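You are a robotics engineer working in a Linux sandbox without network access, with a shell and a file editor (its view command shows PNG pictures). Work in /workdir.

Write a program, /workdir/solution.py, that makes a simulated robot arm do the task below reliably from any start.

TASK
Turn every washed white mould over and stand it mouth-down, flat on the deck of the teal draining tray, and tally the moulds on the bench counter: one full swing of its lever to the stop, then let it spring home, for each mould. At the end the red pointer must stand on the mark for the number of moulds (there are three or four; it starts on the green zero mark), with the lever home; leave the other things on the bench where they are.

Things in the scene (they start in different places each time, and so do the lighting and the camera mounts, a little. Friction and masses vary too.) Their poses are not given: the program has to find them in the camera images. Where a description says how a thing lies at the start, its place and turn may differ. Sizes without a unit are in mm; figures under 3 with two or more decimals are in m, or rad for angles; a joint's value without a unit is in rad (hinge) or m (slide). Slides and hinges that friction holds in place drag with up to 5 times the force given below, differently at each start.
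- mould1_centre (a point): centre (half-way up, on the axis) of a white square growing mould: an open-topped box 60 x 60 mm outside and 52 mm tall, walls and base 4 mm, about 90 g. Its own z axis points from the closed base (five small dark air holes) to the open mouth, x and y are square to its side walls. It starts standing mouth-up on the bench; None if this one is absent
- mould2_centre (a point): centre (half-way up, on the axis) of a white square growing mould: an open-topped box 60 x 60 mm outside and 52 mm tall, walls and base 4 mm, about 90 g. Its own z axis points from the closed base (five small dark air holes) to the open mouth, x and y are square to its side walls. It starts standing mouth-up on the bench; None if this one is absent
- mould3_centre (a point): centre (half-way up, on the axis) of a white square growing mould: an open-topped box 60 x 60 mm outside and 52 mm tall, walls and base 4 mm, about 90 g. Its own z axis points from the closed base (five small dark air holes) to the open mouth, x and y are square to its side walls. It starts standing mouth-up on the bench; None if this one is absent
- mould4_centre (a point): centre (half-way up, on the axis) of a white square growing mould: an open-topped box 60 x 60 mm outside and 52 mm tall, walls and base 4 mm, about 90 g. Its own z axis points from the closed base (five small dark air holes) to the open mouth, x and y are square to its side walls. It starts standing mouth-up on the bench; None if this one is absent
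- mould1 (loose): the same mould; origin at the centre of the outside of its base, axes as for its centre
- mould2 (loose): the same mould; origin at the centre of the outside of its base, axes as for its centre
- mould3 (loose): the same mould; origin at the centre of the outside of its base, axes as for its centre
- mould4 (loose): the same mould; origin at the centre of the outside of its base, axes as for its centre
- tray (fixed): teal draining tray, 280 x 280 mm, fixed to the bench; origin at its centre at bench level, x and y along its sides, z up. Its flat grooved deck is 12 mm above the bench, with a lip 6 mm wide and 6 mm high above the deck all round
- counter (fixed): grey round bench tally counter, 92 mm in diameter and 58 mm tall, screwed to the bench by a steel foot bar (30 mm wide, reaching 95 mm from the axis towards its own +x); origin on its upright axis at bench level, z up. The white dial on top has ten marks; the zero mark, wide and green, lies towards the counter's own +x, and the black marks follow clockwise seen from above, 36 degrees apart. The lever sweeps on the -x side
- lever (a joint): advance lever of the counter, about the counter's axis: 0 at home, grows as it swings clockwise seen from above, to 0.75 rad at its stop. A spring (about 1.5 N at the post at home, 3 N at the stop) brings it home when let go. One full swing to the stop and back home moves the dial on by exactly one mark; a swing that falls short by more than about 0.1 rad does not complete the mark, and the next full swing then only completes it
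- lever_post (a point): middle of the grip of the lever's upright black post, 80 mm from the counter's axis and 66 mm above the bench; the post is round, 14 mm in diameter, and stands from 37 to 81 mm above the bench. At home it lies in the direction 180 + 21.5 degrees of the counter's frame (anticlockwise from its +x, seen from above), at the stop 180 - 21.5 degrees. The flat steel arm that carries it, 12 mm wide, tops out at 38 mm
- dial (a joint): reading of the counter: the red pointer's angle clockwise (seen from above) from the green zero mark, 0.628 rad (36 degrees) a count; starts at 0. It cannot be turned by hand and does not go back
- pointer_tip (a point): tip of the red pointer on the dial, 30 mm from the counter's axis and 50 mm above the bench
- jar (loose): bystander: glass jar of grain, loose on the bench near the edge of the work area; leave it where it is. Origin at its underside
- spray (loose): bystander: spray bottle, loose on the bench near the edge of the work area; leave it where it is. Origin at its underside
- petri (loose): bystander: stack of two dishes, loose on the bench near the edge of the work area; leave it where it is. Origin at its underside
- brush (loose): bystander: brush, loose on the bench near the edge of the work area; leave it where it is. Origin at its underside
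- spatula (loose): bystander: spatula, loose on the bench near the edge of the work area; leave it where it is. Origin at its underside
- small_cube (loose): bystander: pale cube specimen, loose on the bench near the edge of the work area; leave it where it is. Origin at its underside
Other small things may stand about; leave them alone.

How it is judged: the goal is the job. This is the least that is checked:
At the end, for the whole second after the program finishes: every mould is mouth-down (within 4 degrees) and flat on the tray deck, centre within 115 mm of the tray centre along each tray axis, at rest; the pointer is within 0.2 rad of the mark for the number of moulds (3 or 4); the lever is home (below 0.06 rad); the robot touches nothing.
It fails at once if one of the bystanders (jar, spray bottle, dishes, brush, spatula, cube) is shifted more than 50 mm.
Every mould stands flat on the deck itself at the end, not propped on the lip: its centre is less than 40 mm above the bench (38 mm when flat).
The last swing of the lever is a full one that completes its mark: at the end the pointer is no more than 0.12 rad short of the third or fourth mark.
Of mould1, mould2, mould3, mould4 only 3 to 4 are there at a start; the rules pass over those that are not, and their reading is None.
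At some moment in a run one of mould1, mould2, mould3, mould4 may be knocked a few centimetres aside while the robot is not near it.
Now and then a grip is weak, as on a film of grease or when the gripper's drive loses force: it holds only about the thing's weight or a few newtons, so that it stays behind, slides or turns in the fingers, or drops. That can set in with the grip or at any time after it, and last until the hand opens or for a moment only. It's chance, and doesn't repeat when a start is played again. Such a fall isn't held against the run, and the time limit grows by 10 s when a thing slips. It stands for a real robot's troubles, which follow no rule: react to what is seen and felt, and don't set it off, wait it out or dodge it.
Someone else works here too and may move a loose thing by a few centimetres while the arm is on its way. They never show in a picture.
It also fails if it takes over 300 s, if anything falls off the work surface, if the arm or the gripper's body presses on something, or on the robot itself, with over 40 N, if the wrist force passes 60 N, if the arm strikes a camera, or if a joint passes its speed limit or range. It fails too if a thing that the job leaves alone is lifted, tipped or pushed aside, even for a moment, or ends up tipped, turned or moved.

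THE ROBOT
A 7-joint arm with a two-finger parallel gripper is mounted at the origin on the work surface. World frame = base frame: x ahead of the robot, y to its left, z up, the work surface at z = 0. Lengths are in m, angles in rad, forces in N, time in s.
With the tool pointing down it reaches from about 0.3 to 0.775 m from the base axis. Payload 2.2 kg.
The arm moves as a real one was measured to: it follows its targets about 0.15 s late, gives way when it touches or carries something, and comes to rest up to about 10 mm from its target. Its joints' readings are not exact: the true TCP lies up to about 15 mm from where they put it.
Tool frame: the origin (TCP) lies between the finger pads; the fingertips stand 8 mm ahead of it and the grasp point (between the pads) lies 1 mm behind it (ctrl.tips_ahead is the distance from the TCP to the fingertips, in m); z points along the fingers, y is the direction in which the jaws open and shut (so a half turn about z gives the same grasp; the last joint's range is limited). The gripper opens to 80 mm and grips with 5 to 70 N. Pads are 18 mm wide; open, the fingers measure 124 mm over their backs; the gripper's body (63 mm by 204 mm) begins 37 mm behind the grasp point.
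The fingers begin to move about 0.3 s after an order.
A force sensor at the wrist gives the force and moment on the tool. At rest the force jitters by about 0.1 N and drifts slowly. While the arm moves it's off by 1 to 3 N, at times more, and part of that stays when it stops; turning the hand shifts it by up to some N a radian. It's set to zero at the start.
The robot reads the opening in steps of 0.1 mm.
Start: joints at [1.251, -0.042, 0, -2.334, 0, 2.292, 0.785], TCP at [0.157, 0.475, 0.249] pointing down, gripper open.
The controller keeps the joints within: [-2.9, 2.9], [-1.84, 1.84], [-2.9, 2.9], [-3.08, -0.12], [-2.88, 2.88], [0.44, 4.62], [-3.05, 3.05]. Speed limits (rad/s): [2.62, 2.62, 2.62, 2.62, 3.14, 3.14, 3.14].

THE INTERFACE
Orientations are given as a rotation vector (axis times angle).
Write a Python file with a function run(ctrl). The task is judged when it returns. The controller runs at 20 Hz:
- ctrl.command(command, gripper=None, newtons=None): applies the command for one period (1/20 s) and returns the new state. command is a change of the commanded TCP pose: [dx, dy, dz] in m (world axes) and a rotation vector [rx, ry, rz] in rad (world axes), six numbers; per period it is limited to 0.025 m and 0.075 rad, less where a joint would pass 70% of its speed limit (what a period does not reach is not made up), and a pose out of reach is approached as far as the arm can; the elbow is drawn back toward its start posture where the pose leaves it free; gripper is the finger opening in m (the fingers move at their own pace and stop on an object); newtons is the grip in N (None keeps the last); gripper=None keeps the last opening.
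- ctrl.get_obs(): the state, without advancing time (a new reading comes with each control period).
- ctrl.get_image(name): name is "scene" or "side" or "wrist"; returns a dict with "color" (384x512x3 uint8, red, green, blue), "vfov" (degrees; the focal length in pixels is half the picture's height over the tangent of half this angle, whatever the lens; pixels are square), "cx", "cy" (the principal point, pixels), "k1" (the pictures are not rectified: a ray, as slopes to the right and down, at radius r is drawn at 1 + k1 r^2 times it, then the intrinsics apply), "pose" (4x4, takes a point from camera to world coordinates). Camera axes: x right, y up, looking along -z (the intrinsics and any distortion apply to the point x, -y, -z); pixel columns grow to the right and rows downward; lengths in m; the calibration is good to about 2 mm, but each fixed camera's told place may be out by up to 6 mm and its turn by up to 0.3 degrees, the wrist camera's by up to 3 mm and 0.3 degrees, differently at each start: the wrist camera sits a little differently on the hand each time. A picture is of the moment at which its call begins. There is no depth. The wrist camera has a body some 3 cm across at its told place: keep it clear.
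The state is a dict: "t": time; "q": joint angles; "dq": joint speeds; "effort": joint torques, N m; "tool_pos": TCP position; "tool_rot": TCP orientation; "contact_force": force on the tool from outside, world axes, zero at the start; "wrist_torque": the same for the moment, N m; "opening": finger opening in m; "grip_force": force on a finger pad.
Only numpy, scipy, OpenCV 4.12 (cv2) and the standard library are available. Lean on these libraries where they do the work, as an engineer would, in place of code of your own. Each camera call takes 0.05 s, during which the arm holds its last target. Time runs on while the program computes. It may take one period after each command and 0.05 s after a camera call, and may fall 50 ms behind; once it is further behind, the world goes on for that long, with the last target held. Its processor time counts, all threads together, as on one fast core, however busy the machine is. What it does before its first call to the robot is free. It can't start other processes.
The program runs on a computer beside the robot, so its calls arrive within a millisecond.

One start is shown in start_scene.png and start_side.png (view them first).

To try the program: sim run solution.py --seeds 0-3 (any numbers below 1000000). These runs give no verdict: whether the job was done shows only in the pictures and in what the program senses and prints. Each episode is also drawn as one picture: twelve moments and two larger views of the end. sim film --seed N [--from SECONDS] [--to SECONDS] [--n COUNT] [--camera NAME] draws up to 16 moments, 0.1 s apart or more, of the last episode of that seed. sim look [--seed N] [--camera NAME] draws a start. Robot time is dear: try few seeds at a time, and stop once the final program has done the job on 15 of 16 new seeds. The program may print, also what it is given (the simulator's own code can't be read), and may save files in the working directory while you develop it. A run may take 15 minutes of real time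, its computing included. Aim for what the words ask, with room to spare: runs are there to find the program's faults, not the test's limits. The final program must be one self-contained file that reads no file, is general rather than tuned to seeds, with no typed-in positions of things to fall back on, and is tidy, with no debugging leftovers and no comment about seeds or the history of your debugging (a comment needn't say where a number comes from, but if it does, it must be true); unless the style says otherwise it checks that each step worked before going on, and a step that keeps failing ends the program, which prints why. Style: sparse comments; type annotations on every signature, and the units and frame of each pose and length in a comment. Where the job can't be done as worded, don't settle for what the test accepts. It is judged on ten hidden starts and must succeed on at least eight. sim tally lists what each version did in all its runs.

View /workdir/start_scene.png

View /workdir/start_side.png

```bash
cd /workdir; ls -la; sim --help; sim run --help; sim look --help; sim film --help; nproc; python3 -V
```

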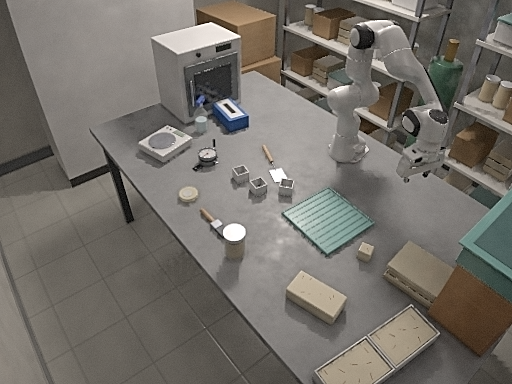

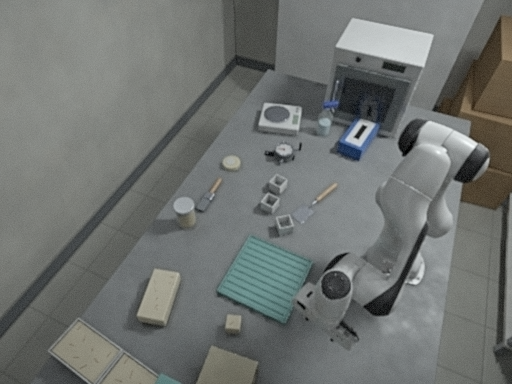

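```text
total 600
drwxr-xr-x  3 agent agent   4096 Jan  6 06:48 .
drwxr-xr-x 23 root  root    4096 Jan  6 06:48 ..
drwxr-xr-x  2 agent agent   4096 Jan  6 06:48 pics
-rw-r--r--  1 agent agent 311043 Jan  1  1970 start_scene.png
-rw-r--r--  1 agent agent 289604 Jan  1  1970 start_side.png
usage: sim [-h] {run,look,film,tally} ...

positional arguments:
  {run,look,film,tally}

options:
  -h, --help            show this help message and exit
usage: sim run [-h] [--seeds SEEDS] [--film] program

positional arguments:
  program

options:
  -h, --help     show this help message and exit
  --seeds SEEDS
  --film
usage: sim look [-h] [--seed SEED] [--camera CAMERA]

options:
  -h, --help       show this help message and exit
  --seed SEED
  --camera CAMERA
usage: sim film [-h] [--seed SEED] [--from START] [--to STOP] [--n N]
                [--camera CAMERA]

options:
  -h, --help       show this help message and exit
  --seed SEED
  --from START
  --to STOP
  --n N
  --camera CAMERA
4
Python 3.13.15
```

```bash
cd /workdir; for s in 0 1 2 3; do for c in scene side wrist; do sim look --seed $s --camera $c; done; done; ls -la pics; sim tally; python3 -c "import scipy,cv2,numpy;print(scipy.__version__,cv2.__version__,numpy.__version__)"; pip list 2>/dev/null
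```

```text
picture: /workdir/pics/look_1.png
picture: /workdir/pics/look_2.png
picture: /workdir/pics/look_3.png
picture: /workdir/pics/look_4.png
picture: /workdir/pics/look_5.png
picture: /workdir/pics/look_6.png
picture: /workdir/pics/look_7.png
picture: /workdir/pics/look_8.png
picture: /workdir/pics/look_9.png
picture: /workdir/pics/look_10.png
picture: /workdir/pics/look_11.png
picture: /workdir/pics/look_12.png
total 3184
drwxr-xr-x 2 agent agent   4096 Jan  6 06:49 .
drwxr-xr-x 3 agent agent   4096 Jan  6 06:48 ..
-rw-r--r-- 1 agent agent 301727 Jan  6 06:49 look_1.png
-rw-r--r-- 1 agent agent 297515 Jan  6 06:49 look_10.png
-rw-r--r-- 1 agent agent 290283 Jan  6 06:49 look_11.png
-rw-r--r-- 1 agent agent 213713 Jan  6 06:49 look_12.png
-rw-r--r-- 1 agent agent 288309 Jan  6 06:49 look_2.png
-rw-r--r-- 1 agent agent 204509 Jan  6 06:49 look_3.png
-rw-r--r-- 1 agent agent 312415 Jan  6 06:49 look_4.png
-rw-r--r-- 1 agent agent 295646 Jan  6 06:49 look_5.png
-rw-r--r-- 1 agent agent 217589 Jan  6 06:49 look_6.png
-rw-r--r-- 1 agent agent 304737 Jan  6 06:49 look_7.png
-rw-r--r-- 1 agent agent 287500 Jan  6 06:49 look_8.png
-rw-r--r-- 1 agent agent 212420 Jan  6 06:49 look_9.png
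no runs yet
1.16.1 4.12.0 2.3.5
```

```bash
cd /workdir; mkdir -p dev; python3 -c "
import cv2,numpy as np
im=[cv2.imread(f'pics/look_{i}.png') for i in range(1,13)]
cv2.imwrite('dev/m.png',np.vstack([np.hstack(im[i*3:i*3+3]) for i in range(4)]))"
```

View /workdir/dev/m.png

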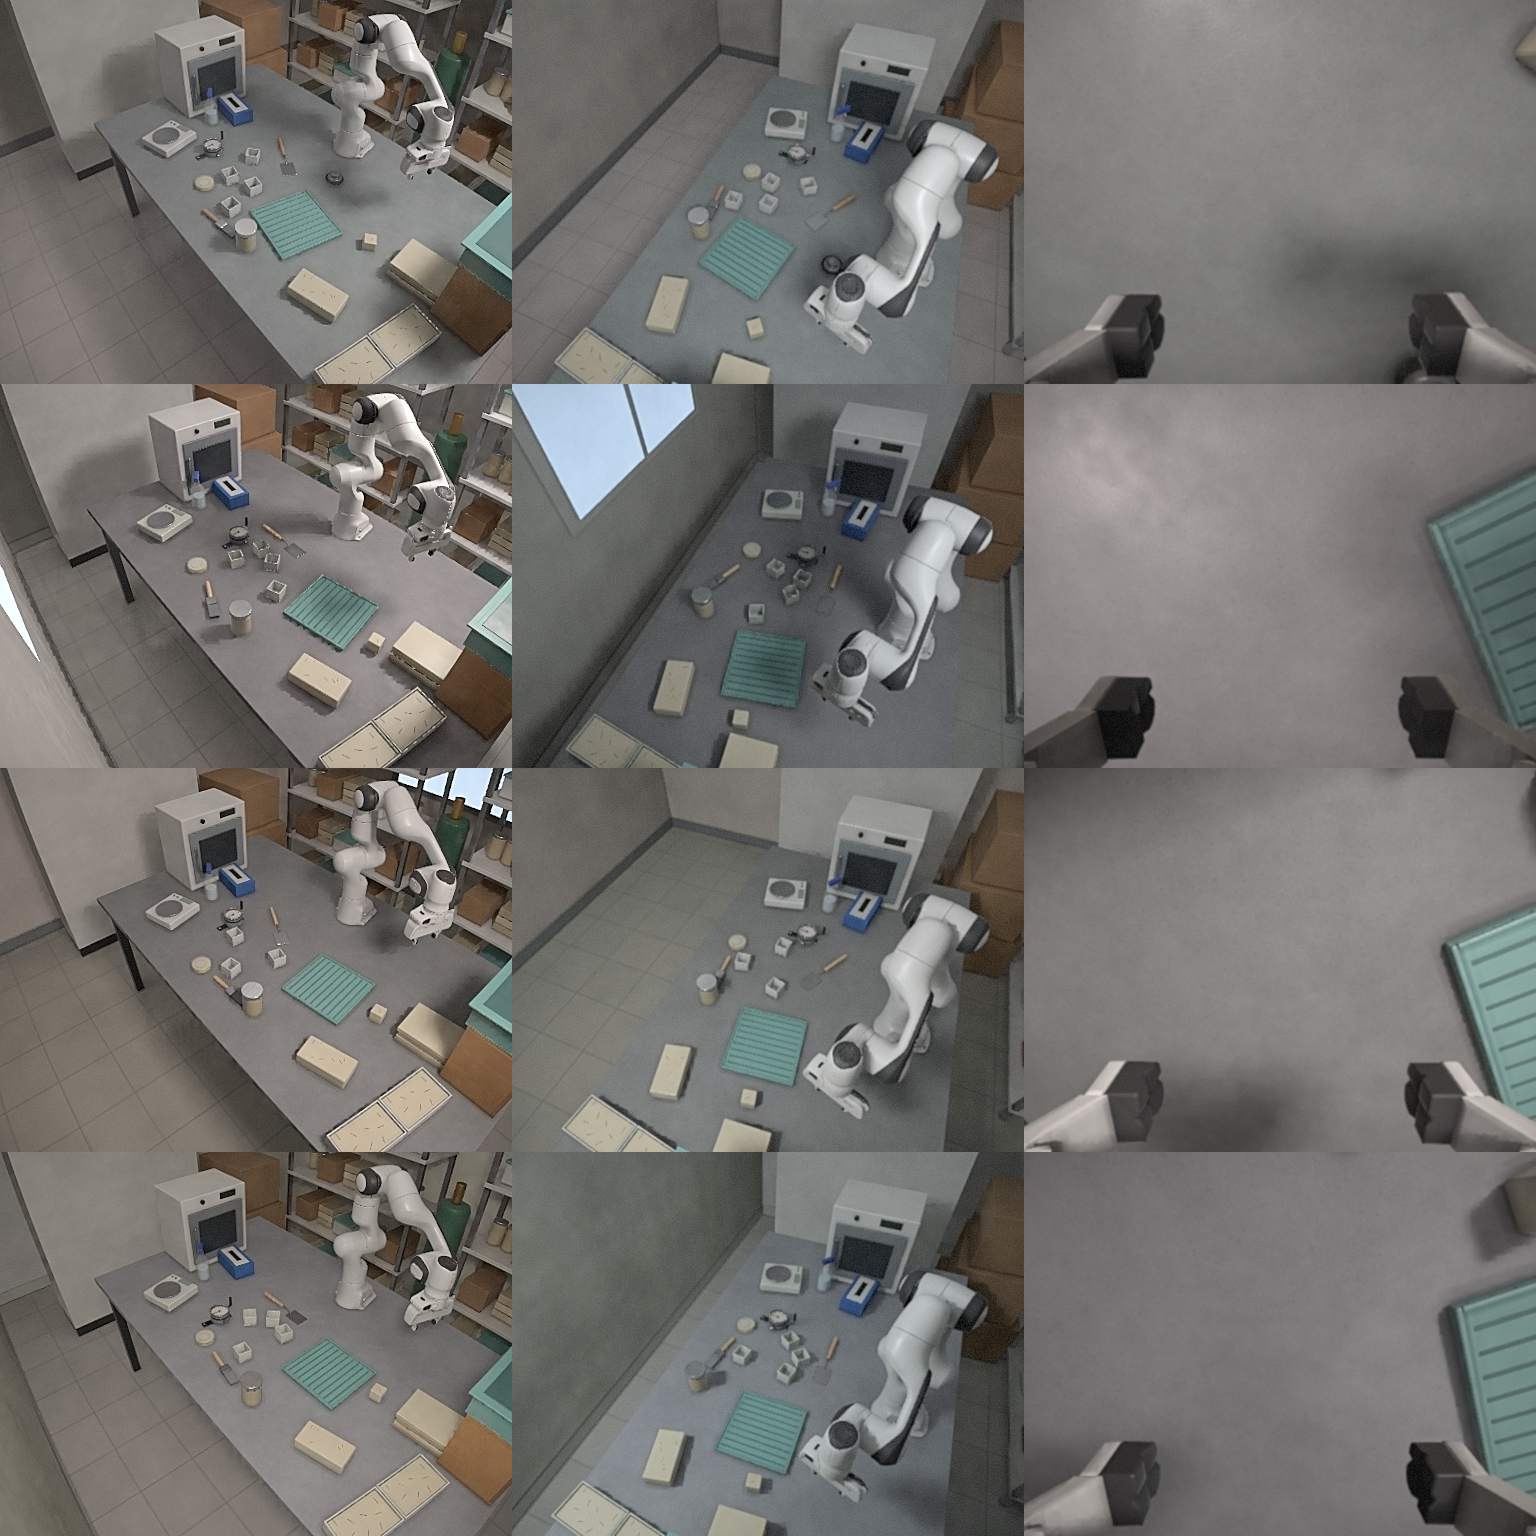

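```bash
cd /workdir; cat > dev/probe1.py <<'E'
import numpy as np, pickle, time
from scipy.spatial.transform import Rotation as R
def run(ctrl):
    log=[];imgs=[]
    o=ctrl.get_obs(); print(o, ctrl.tips_ahead, [a for a in dir(ctrl) if not a.startswith('_')])
    S={'p':np.array(o['tool_pos']),'r':R.from_rotvec(o['tool_rot'])}
    def step(d,g=None):
        o=ctrl.command(d,g); S['p']=S['p']+d[:3]; S['r']=R.from_rotvec(d[3:])*S['r']
        log.append(dict(o,cp=S['p'].copy(),cr=S['r'].as_rotvec())); return o
    def move(p,r,v=.3,w=1.0,hold=14):
        dp=np.array(p)-S['p']; dr=(r*S['r'].inv()).as_rotvec()
        n=int(max(np.linalg.norm(dp)/v,np.linalg.norm(dr)/w,.3)*1.57*20)
        s=(1-np.cos(np.linspace(0,np.pi,n+1)))/2
        for k in np.diff(s): step(np.r_[dp*k,dr*k])
        for _ in range(hold): o=step(np.zeros(6))
        print(round(o['t'],2),'err',np.round((np.array(o['tool_pos'])-S['p'])*1e3,1),np.round((R.from_rotvec(o['tool_rot'])*S['r'].inv()).as_rotvec(),3),'F',np.round(o['contact_force'],1),np.round(o['q'],2))
    def snap(n):
        o=ctrl.get_obs(); im=ctrl.get_image(n); imgs.append((n,dict(im),dict(o)))
    def ori(yaw,tilt=0): return R.from_euler('z',yaw)*R.from_euler('y',tilt)*R.from_euler('x',np.pi)
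    for n in ('scene','side','wrist'): snap(n)
    for p,yaw,t in [((.38,.25,.35),.5,0),((.5,.1,.35),0,0),((.5,-.1,.35),0,0),((.42,-.3,.35),-.4,0),((.45,-.28,.2),-.4,0),((.5,-.12,.2),0,0),((.5,0.0,.2),0,0),((.5,0.0,.2),0,.5),((.45,0.2,.2),0.3,-1.0),((.45,0.2,.2),1.5,-1.0),((.45,0.2,.2),1.5,.5)]:
        move(p,ori(yaw,t)); snap('wrist'); snap('scene'); snap('side')
    for g in (0.0,0.08):
        for _ in range(35): o=step(np.zeros(6),g)
        print([round(l['opening'],4) for l in log[-35:]]); snap('wrist')
    pickle.dump((log,imgs),open(f'/workdir/dev/p1_{int(time.time()*10)%1000000}.pkl','wb'))
E
sim run dev/probe1.py --seeds 0-1; ls dev
```

```text
seed 0: ran (28.75 s)
  peaks (forces smoothed over 0.04 s; joint_speed as a share of its limit): {'wrist_N': 2.72, 'joint_speed': 0.63}
  printed:
    {'t': 0.0, 'q': array([ 1.25089046e+00, -4.23993080e-02,  1.17754197e-04, -2.33638885e+00,
           -5.19295734e-08,  2.29235363e+00,  7.85417503e-01]), 'dq': array([-0.00134304, -0.00122484, -0.00119185, -0.00081062,  0.00046287,
            0.00135908,  0.00027061]), 'effort': array([-9.78891646e-03, -2.70339300e+01, -3.22347337e-02,  2.10800375e+01,
            4.64668611e-01,  2.38042390e+00,  4.87772649e-02]), 'tool_pos': array([0.15692114, 0.47385961, 0.24859489]), 'tool_rot': array([ 2.54602739e+00,  1.83883157e+00, -2.07788736e-03]), 'contact_force': array([0., 0., 0.]), 'wrist_torque': array([-0.00266473, -0.00172365, -0.00400818]), 'grip_force': 0.0, 'opening': 0.08054599999999999} 0.008 ['MotionError', 'command', 'get_image', 'get_obs', 'tips_ahead']
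    2.55 err [ 0.5  1.8 -1.8] [ 0.015 -0.012  0.011] F [ 0.4 -0.2 -0.3] [ 0.79 -0.31 -0.2  -2.34 -0.06  2.06  0.91]
    4.4 err [ 0.2 -0.8 -1.8] [-0.009 -0.022  0.015] F [ 0.5 -0.5 -0.1] [ 0.45 -0.14 -0.24 -2.18 -0.05  2.06  1.01]
    6.25 err [-0.2  1.5 -1. ] [-0.007 -0.012 -0.012] F [ 0.6 -0.7 -0.1] [ 0.11 -0.14 -0.29 -2.17 -0.05  2.05  0.64]
    8.2 err [-1.5  2.3 -1. ] [-0.013 -0.007  0.001] F [ 0.7 -0.9  0.1] [-0.3  -0.13 -0.3  -2.16 -0.05  2.05  0.6 ]
    9.85 err [-1.7  1.2 -3.9] [-0.001  0.023  0.018] F [ 0.8 -1.1  0.2] [-0.39  0.13 -0.16 -2.27  0.01  2.38  0.61]
    11.55 err [ 2.   3.8 -3. ] [ 0.016  0.02  -0.019] F [ 0.7 -0.6 -0.1] [-0.27  0.1   0.04 -2.31  0.01  2.38  0.57]
    13.0 err [ 1.1  2.  -3. ] [0.014 0.024 0.002] F [ 0.9 -0.7 -0.1] [-0.12  0.06  0.12 -2.36  0.01  2.39  0.78]
    14.6 err [ 0.5  2.8 -2.4] [ 0.021 -0.024 -0.001] F [ 0.5 -0.5 -0.3] [-0.07  0.3   0.08 -1.97 -0.    1.8   0.79]
    17.8 err [  0.  -13.7  -2.7] [-0.033  0.111 -0.006] F [ 0.3 -0.4  0.7] [ 0.62  0.17 -0.15 -2.83  0.19  3.88  0.78]
    20.5 err [  4.2 -11.8  -2.1] [-0.111 -0.005 -0.037] F [-0.1 -0.2  0.8] [ 0.03  0.5  -0.09 -2.14 -1.86  4.13  1.38]
    23.7 err [  4.1 -11.6  -3.1] [-0.043 -0.014 -0.008] F [-0.4  0.1 -0.1] [ 1.2   1.01 -1.04 -1.48 -2.8   4.41  2.65]
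    [0.0805, 0.0805, 0.0805, 0.0805, 0.0805, 0.0805, 0.0783, 0.0744, 0.0696, 0.0648, 0.0598, 0.0548, 0.0499, 0.0448, 0.0399, 0.0348, 0.0299, 0.0248, 0.0199, 0.0148, 0.0099, 0.0048, 0.0016, 0.0006, 0.0004, 0.0004, 0.0004, 0.0004, 0.0004, 0.0004, 0.0004, 0.0004, 0.0004, 0.0004, 0.0004]
    [0.0004, 0.0004, 0.0004, 0.0004, 0.0004, 0.0004, 0.0026, 0.0066, 0.0113, 0.0162, 0.0211, 0.0262, 0.0311, 0.0362, 0.0411, 0.0461, 0.0511, 0.0561, 0.0611, 0.0661, 0.0711, 0.076, 0.0786, 0.0795, 0.0798, 0.0799, 0.08, 0.08, 0.08, 0.08, 0.08, 0.08, 0.08, 0.08, 0.08]
seed 1: ran (28.75 s)
  peaks (forces smoothed over 0.04 s; joint_speed as a share of its limit): {'wrist_N': 2.72, 'joint_speed': 0.63}
  printed:
    {'t': 0.0, 'q': array([ 1.25090166e+00, -4.23890379e-02,  1.02125931e-04, -2.33640000e+00,
            3.11372954e-06,  2.29238327e+00,  7.85395353e-01]), 'dq': array([-0.00114655, -0.00072584,  0.00137169,  0.00035178,  0.00063153,
            0.00033917,  0.00065556]), 'effort': array([-8.44416532e-03, -2.70239238e+01, -2.74243762e-02,  2.10919488e+01,
            4.73582029e-01,  2.38426699e+00,  4.86205943e-02]), 'tool_pos': array([0.15692315, 0.47385988, 0.24858756]), 'tool_rot': array([ 2.54601892e+00,  1.83885577e+00, -2.07024589e-03]), 'contact_force': array([0., 0., 0.]), 'wrist_torque': array([ 0.00395531, -0.00904958,  0.00267741]), 'grip_force': 0.0, 'opening': 0.08054599999999999} 0.008 ['MotionError', 'command', 'get_image', 'get_obs', 'tips_ahead']
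    2.55 err [ 0.5  1.8 -1.8] [ 0.015 -0.012  0.011] F [-0.5  0.1 -0.2] [ 0.79 -0.31 -0.2  -2.34 -0.06  2.06  0.91]
    4.4 err [ 0.2 -0.8 -1.8] [-0.009 -0.022  0.015] F [-0.8  0.1  0.1] [ 0.45 -0.14 -0.24 -2.18 -0.05  2.06  1.01]
    6.25 err [-0.2  1.5 -1. ] [-0.007 -0.012 -0.012] F [-0.8  0.3  0.2] [ 0.11 -0.14 -0.29 -2.17 -0.05  2.05  0.64]
    8.2 err [-1.5  2.3 -1. ] [-0.013 -0.007  0.001] F [-0.7  0.5 -0. ] [-0.3  -0.13 -0.3  -2.16 -0.05  2.05  0.6 ]
    9.85 err [-1.7  1.2 -3.8] [-0.001  0.023  0.018] F [-0.9  0.3  0.3] [-0.39  0.13 -0.16 -2.27  0.01  2.38  0.61]
    11.55 err [ 2.   3.8 -3. ] [ 0.016  0.02  -0.019] F [-0.5 -0.   0.1] [-0.27  0.1   0.04 -2.31  0.01  2.38  0.57]
    13.0 err [ 1.1  2.  -3. ] [0.014 0.024 0.002] F [-0.6 -0.   0.2] [-0.12  0.06  0.12 -2.36  0.01  2.39  0.78]
    14.6 err [ 0.5  2.8 -2.4] [ 0.021 -0.024 -0.001] F [-0.4  0.1 -0.1] [-0.07  0.3   0.08 -1.97 -0.    1.8   0.79]
    17.8 err [  0.  -13.7  -2.7] [-0.033  0.111 -0.006] F [-0.8  0.  -0.6] [ 0.62  0.17 -0.15 -2.83  0.19  3.88  0.78]
    20.5 err [  4.2 -11.8  -2.1] [-0.111 -0.005 -0.037] F [ 0.1 -0.  -0.5] [ 0.03  0.5  -0.09 -2.14 -1.86  4.13  1.38]
    23.7 err [  4.1 -11.6  -3.1] [-0.043 -0.014 -0.008] F [0.2 0.7 0. ] [ 1.2   1.01 -1.04 -1.48 -2.8   4.41  2.65]
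    [0.0805, 0.0805, 0.0805, 0.0805, 0.0805, 0.0805, 0.0783, 0.0744, 0.0696, 0.0648, 0.0598, 0.0548, 0.0499, 0.0448, 0.0399, 0.0348, 0.0299, 0.0248, 0.0199, 0.0148, 0.0099, 0.0048, 0.0016, 0.0006, 0.0004, 0.0004, 0.0004, 0.0004, 0.0004, 0.0004, 0.0004, 0.0004, 0.0004, 0.0004, 0.0004]
    [0.0004, 0.0004, 0.0004, 0.0004, 0.0004, 0.0004, 0.0026, 0.0066, 0.0113, 0.0162, 0.0211, 0.0262, 0.0311, 0.0362, 0.0411, 0.0461, 0.0511, 0.0561, 0.0611, 0.0661, 0.0711, 0.076, 0.0786, 0.0795, 0.0798, 0.0799, 0.08, 0.08, 0.08, 0.08, 0.08, 0.08, 0.08, 0.08, 0.08]
seed 0 drawn, picture: /workdir/pics/film_2_0.png
seed 1 drawn, picture: /workdir/pics/film_2_1.png
2 run
m.png
p1_182446.pkl
p1_182458.pkl
probe1.py
```

```bash
cd /workdir; cat > dev/a1.py <<'E'
import pickle,numpy as np,cv2,glob
from scipy.spatial.transform import Rotation as R
np.set_printoptions(precision=4,suppress=True,linewidth=150)
DH=[(0,.333,0),(0,0,-np.pi/2),(0,.316,np.pi/2),(.0825,0,np.pi/2),(-.0825,.384,-np.pi/2),(0,0,np.pi/2),(.088,0,np.pi/2)]
def fk(q):
    T=np.eye(4)
    for (a,d,al),t in zip(DH,q):
        c,s,ca,sa=np.cos(t),np.sin(t),np.cos(al),np.sin(al)
        T=T@np.array([[c,-s,0,a],[s*ca,c*ca,-sa,-d*sa],[s*sa,c*sa,ca,d*ca],[0,0,0,1]])
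    return T
for k,f in enumerate(sorted(glob.glob('dev/p1_*.pkl'))):
    log,imgs=pickle.load(open(f,'rb'))
    W=[]
    for n,im,o in imgs:
        T=np.eye(4);T[:3,:3]=R.from_rotvec(o['tool_rot']).as_matrix();T[:3,3]=o['tool_pos']
        if n=='wrist':
            X=np.linalg.inv(T)@im['pose']; Y=np.linalg.inv(fk(o['q']))@T
            print(X[:3,3],R.from_matrix(X[:3,:3]).as_rotvec(),Y[:3,3],R.from_matrix(Y[:3,:3]).as_rotvec()); W.append(im['color'][...,::-1])
    print(X)
    for n,im,o in imgs[:3]: print(n,{a:b for a,b in im.items() if a!='color'})
    cv2.imwrite(f'dev/w{k}.png',np.vstack([np.hstack(W[1+i*3:4+i*3]) for i in range(4)]))
E
python3 dev/a1.py
```

View /workdir/dev/w0.png

View /workdir/dev/w1.png

View /workdir/pics/film_2_0.png

```text
[ 0.0734 -0.0007 -0.0844] [2.0304 2.03   0.3593] [-0.     -0.      0.2112] [ 0.     -0.     -0.7854]
[ 0.0734 -0.0007 -0.0844] [2.0304 2.03   0.3592] [-0.     -0.      0.2112] [ 0.     -0.     -0.7854]
[ 0.0734 -0.0007 -0.0844] [2.0304 2.03   0.3593] [-0.     -0.      0.2112] [ 0.     -0.     -0.7854]
[ 0.0734 -0.0007 -0.0844] [2.0303 2.03   0.3593] [-0.     -0.      0.2112] [ 0.     -0.     -0.7854]
[ 0.0734 -0.0007 -0.0844] [2.0304 2.03   0.3593] [-0.     -0.      0.2112] [ 0.     -0.     -0.7854]
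[ 0.0734 -0.0007 -0.0844] [2.0304 2.03   0.3593] [-0.     -0.      0.2112] [ 0.     -0.     -0.7854]
[ 0.0734 -0.0007 -0.0844] [2.0304 2.03   0.3593] [-0.     -0.      0.2112] [ 0.     -0.     -0.7854]
[ 0.0734 -0.0007 -0.0844] [2.0303 2.03   0.3593] [-0.     -0.      0.2112] [ 0.     -0.     -0.7854]
[ 0.0734 -0.0007 -0.0844] [2.0304 2.03   0.3593] [-0.     -0.      0.2112] [ 0.     -0.     -0.7854]
[ 0.0734 -0.0007 -0.0844] [2.0304 2.03   0.3593] [-0.     -0.      0.2112] [ 0.     -0.     -0.7854]
[ 0.0734 -0.0007 -0.0844] [2.0304 2.03   0.3593] [ 0.     -0.      0.2112] [ 0.      0.     -0.7854]
[ 0.0734 -0.0007 -0.0844] [2.0304 2.03   0.3593] [-0.      0.      0.2112] [ 0.     -0.     -0.7854]
[ 0.0734 -0.0007 -0.0844] [2.0304 2.03   0.3593] [-0.      0.      0.2112] [ 0.     -0.     -0.7854]
[ 0.0734 -0.0007 -0.0844] [2.0304 2.03   0.3593] [-0.     -0.      0.2112] [ 0.     -0.     -0.7854]
[[ 0.0003  0.939   0.3439  0.0734]
 [ 1.     -0.0001 -0.0007 -0.0007]
 [-0.0007  0.3439 -0.939  -0.0844]
 [ 0.      0.      0.      1.    ]]
scene {'vfov': 53.048998249481514, 'cx': 258.66428714784416, 'cy': 186.24103154319468, 'k1': -0.11960628648154245, 'pose': array([[-0.7774, -0.4295,  0.4595,  1.3114],
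       [ 0.629 , -0.5374,  0.5618,  0.917 ],
       [ 0.0057,  0.7258,  0.6879,  1.1739],
       [ 0.    ,  0.    ,  0.    ,  1.    ]])}
side {'vfov': 54.5510267556745, 'cx': 251.6410829743248, 'cy': 200.9910117801975, 'k1': 0.007664587336129331, 'pose': array([[-0.9343,  0.2697, -0.233 ,  0.195 ],
       [-0.3562, -0.7308,  0.5823,  0.9245],
       [-0.0133,  0.6271,  0.7788,  1.3197],
       [ 0.    ,  0.    ,  0.    ,  1.    ]])}
wrist {'vfov': 58.306060473295304, 'cx': 256.4332238287924, 'cy': 186.493270154431, 'k1': -0.000643081397539014, 'pose': array([[ 0.9494,  0.295 ,  0.1079,  0.1794],
       [-0.3141,  0.8909,  0.3281,  0.5439],
       [ 0.0007, -0.3454,  0.9385,  0.3329],
       [ 0.    ,  0.    ,  0.    ,  1.    ]])}
[ 0.0734 -0.0007 -0.0844] [2.0303 2.03   0.3593] [-0.     -0.      0.2112] [ 0.     -0.     -0.7854]
[ 0.0734 -0.0007 -0.0844] [2.0304 2.03   0.3593] [-0.     -0.      0.2112] [ 0.     -0.     -0.7854]
[ 0.0734 -0.0007 -0.0844] [2.0304 2.03   0.3593] [-0.     -0.      0.2112] [ 0.     -0.     -0.7854]
[ 0.0734 -0.0007 -0.0844] [2.0304 2.03   0.3593] [-0.     -0.      0.2112] [ 0.     -0.     -0.7854]
[ 0.0734 -0.0007 -0.0844] [2.0303 2.03   0.3593] [-0.     -0.      0.2112] [ 0.     -0.     -0.7854]
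[ 0.0734 -0.0007 -0.0844] [2.0304 2.03   0.3593] [-0.     -0.      0.2112] [ 0.     -0.     -0.7854]
[ 0.0734 -0.0007 -0.0844] [2.0304 2.03   0.3593] [-0.     -0.      0.2112] [ 0.     -0.     -0.7854]
[ 0.0734 -0.0007 -0.0844] [2.0304 2.03   0.3593] [-0.     -0.      0.2112] [ 0.     -0.     -0.7854]
[ 0.0734 -0.0007 -0.0844] [2.0304 2.03   0.3593] [-0.     -0.      0.2112] [ 0.     -0.     -0.7854]
[ 0.0734 -0.0007 -0.0844] [2.0303 2.03   0.3593] [-0.     -0.      0.2112] [ 0.     -0.     -0.7854]
[ 0.0734 -0.0007 -0.0844] [2.0304 2.03   0.3593] [ 0.     -0.      0.2112] [ 0.      0.     -0.7854]
[ 0.0734 -0.0007 -0.0844] [2.0303 2.03   0.3593] [-0.     -0.      0.2112] [ 0.     -0.     -0.7854]
[ 0.0734 -0.0007 -0.0844] [2.0303 2.03   0.3593] [-0.      0.      0.2112] [ 0.     -0.     -0.7854]
[ 0.0734 -0.0007 -0.0844] [2.0304 2.03   0.3593] [-0.      0.      0.2112] [ 0.     -0.     -0.7854]
[[ 0.0003  0.939   0.3439  0.0734]
 [ 1.     -0.     -0.0007 -0.0007]
 [-0.0007  0.3439 -0.939  -0.0844]
 [ 0.      0.      0.      1.    ]]
scene {'vfov': 53.048998249481514, 'cx': 258.66428714784416, 'cy': 186.24103154319468, 'k1': -0.11960628648154245, 'pose': array([[-0.7869, -0.4213,  0.4508,  1.3086],
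       [ 0.617 , -0.5469,  0.5659,  0.9384],
       [ 0.0081,  0.7235,  0.6902,  1.2123],
       [ 0.    ,  0.    ,  0.    ,  1.    ]])}
side {'vfov': 54.5510267556745, 'cx': 251.6410829743248, 'cy': 200.9910117801975, 'k1': 0.007664587336129331, 'pose': array([[-0.9209,  0.31  , -0.2361,  0.1955],
       [-0.3895, -0.7123,  0.5838,  0.9101],
       [ 0.0129,  0.6296,  0.7768,  1.3053],
       [ 0.    ,  0.    ,  0.    ,  1.    ]])}
wrist {'vfov': 58.306060473295304, 'cx': 256.4332238287924, 'cy': 186.493270154431, 'k1': -0.000643081397539014, 'pose': array([[ 0.9494,  0.295 ,  0.1079,  0.1794],
       [-0.3141,  0.8909,  0.3281,  0.5439],
       [ 0.0007, -0.3454,  0.9385,  0.3329],
       [ 0.    ,  0.    ,  0.    ,  1.    ]])}
```

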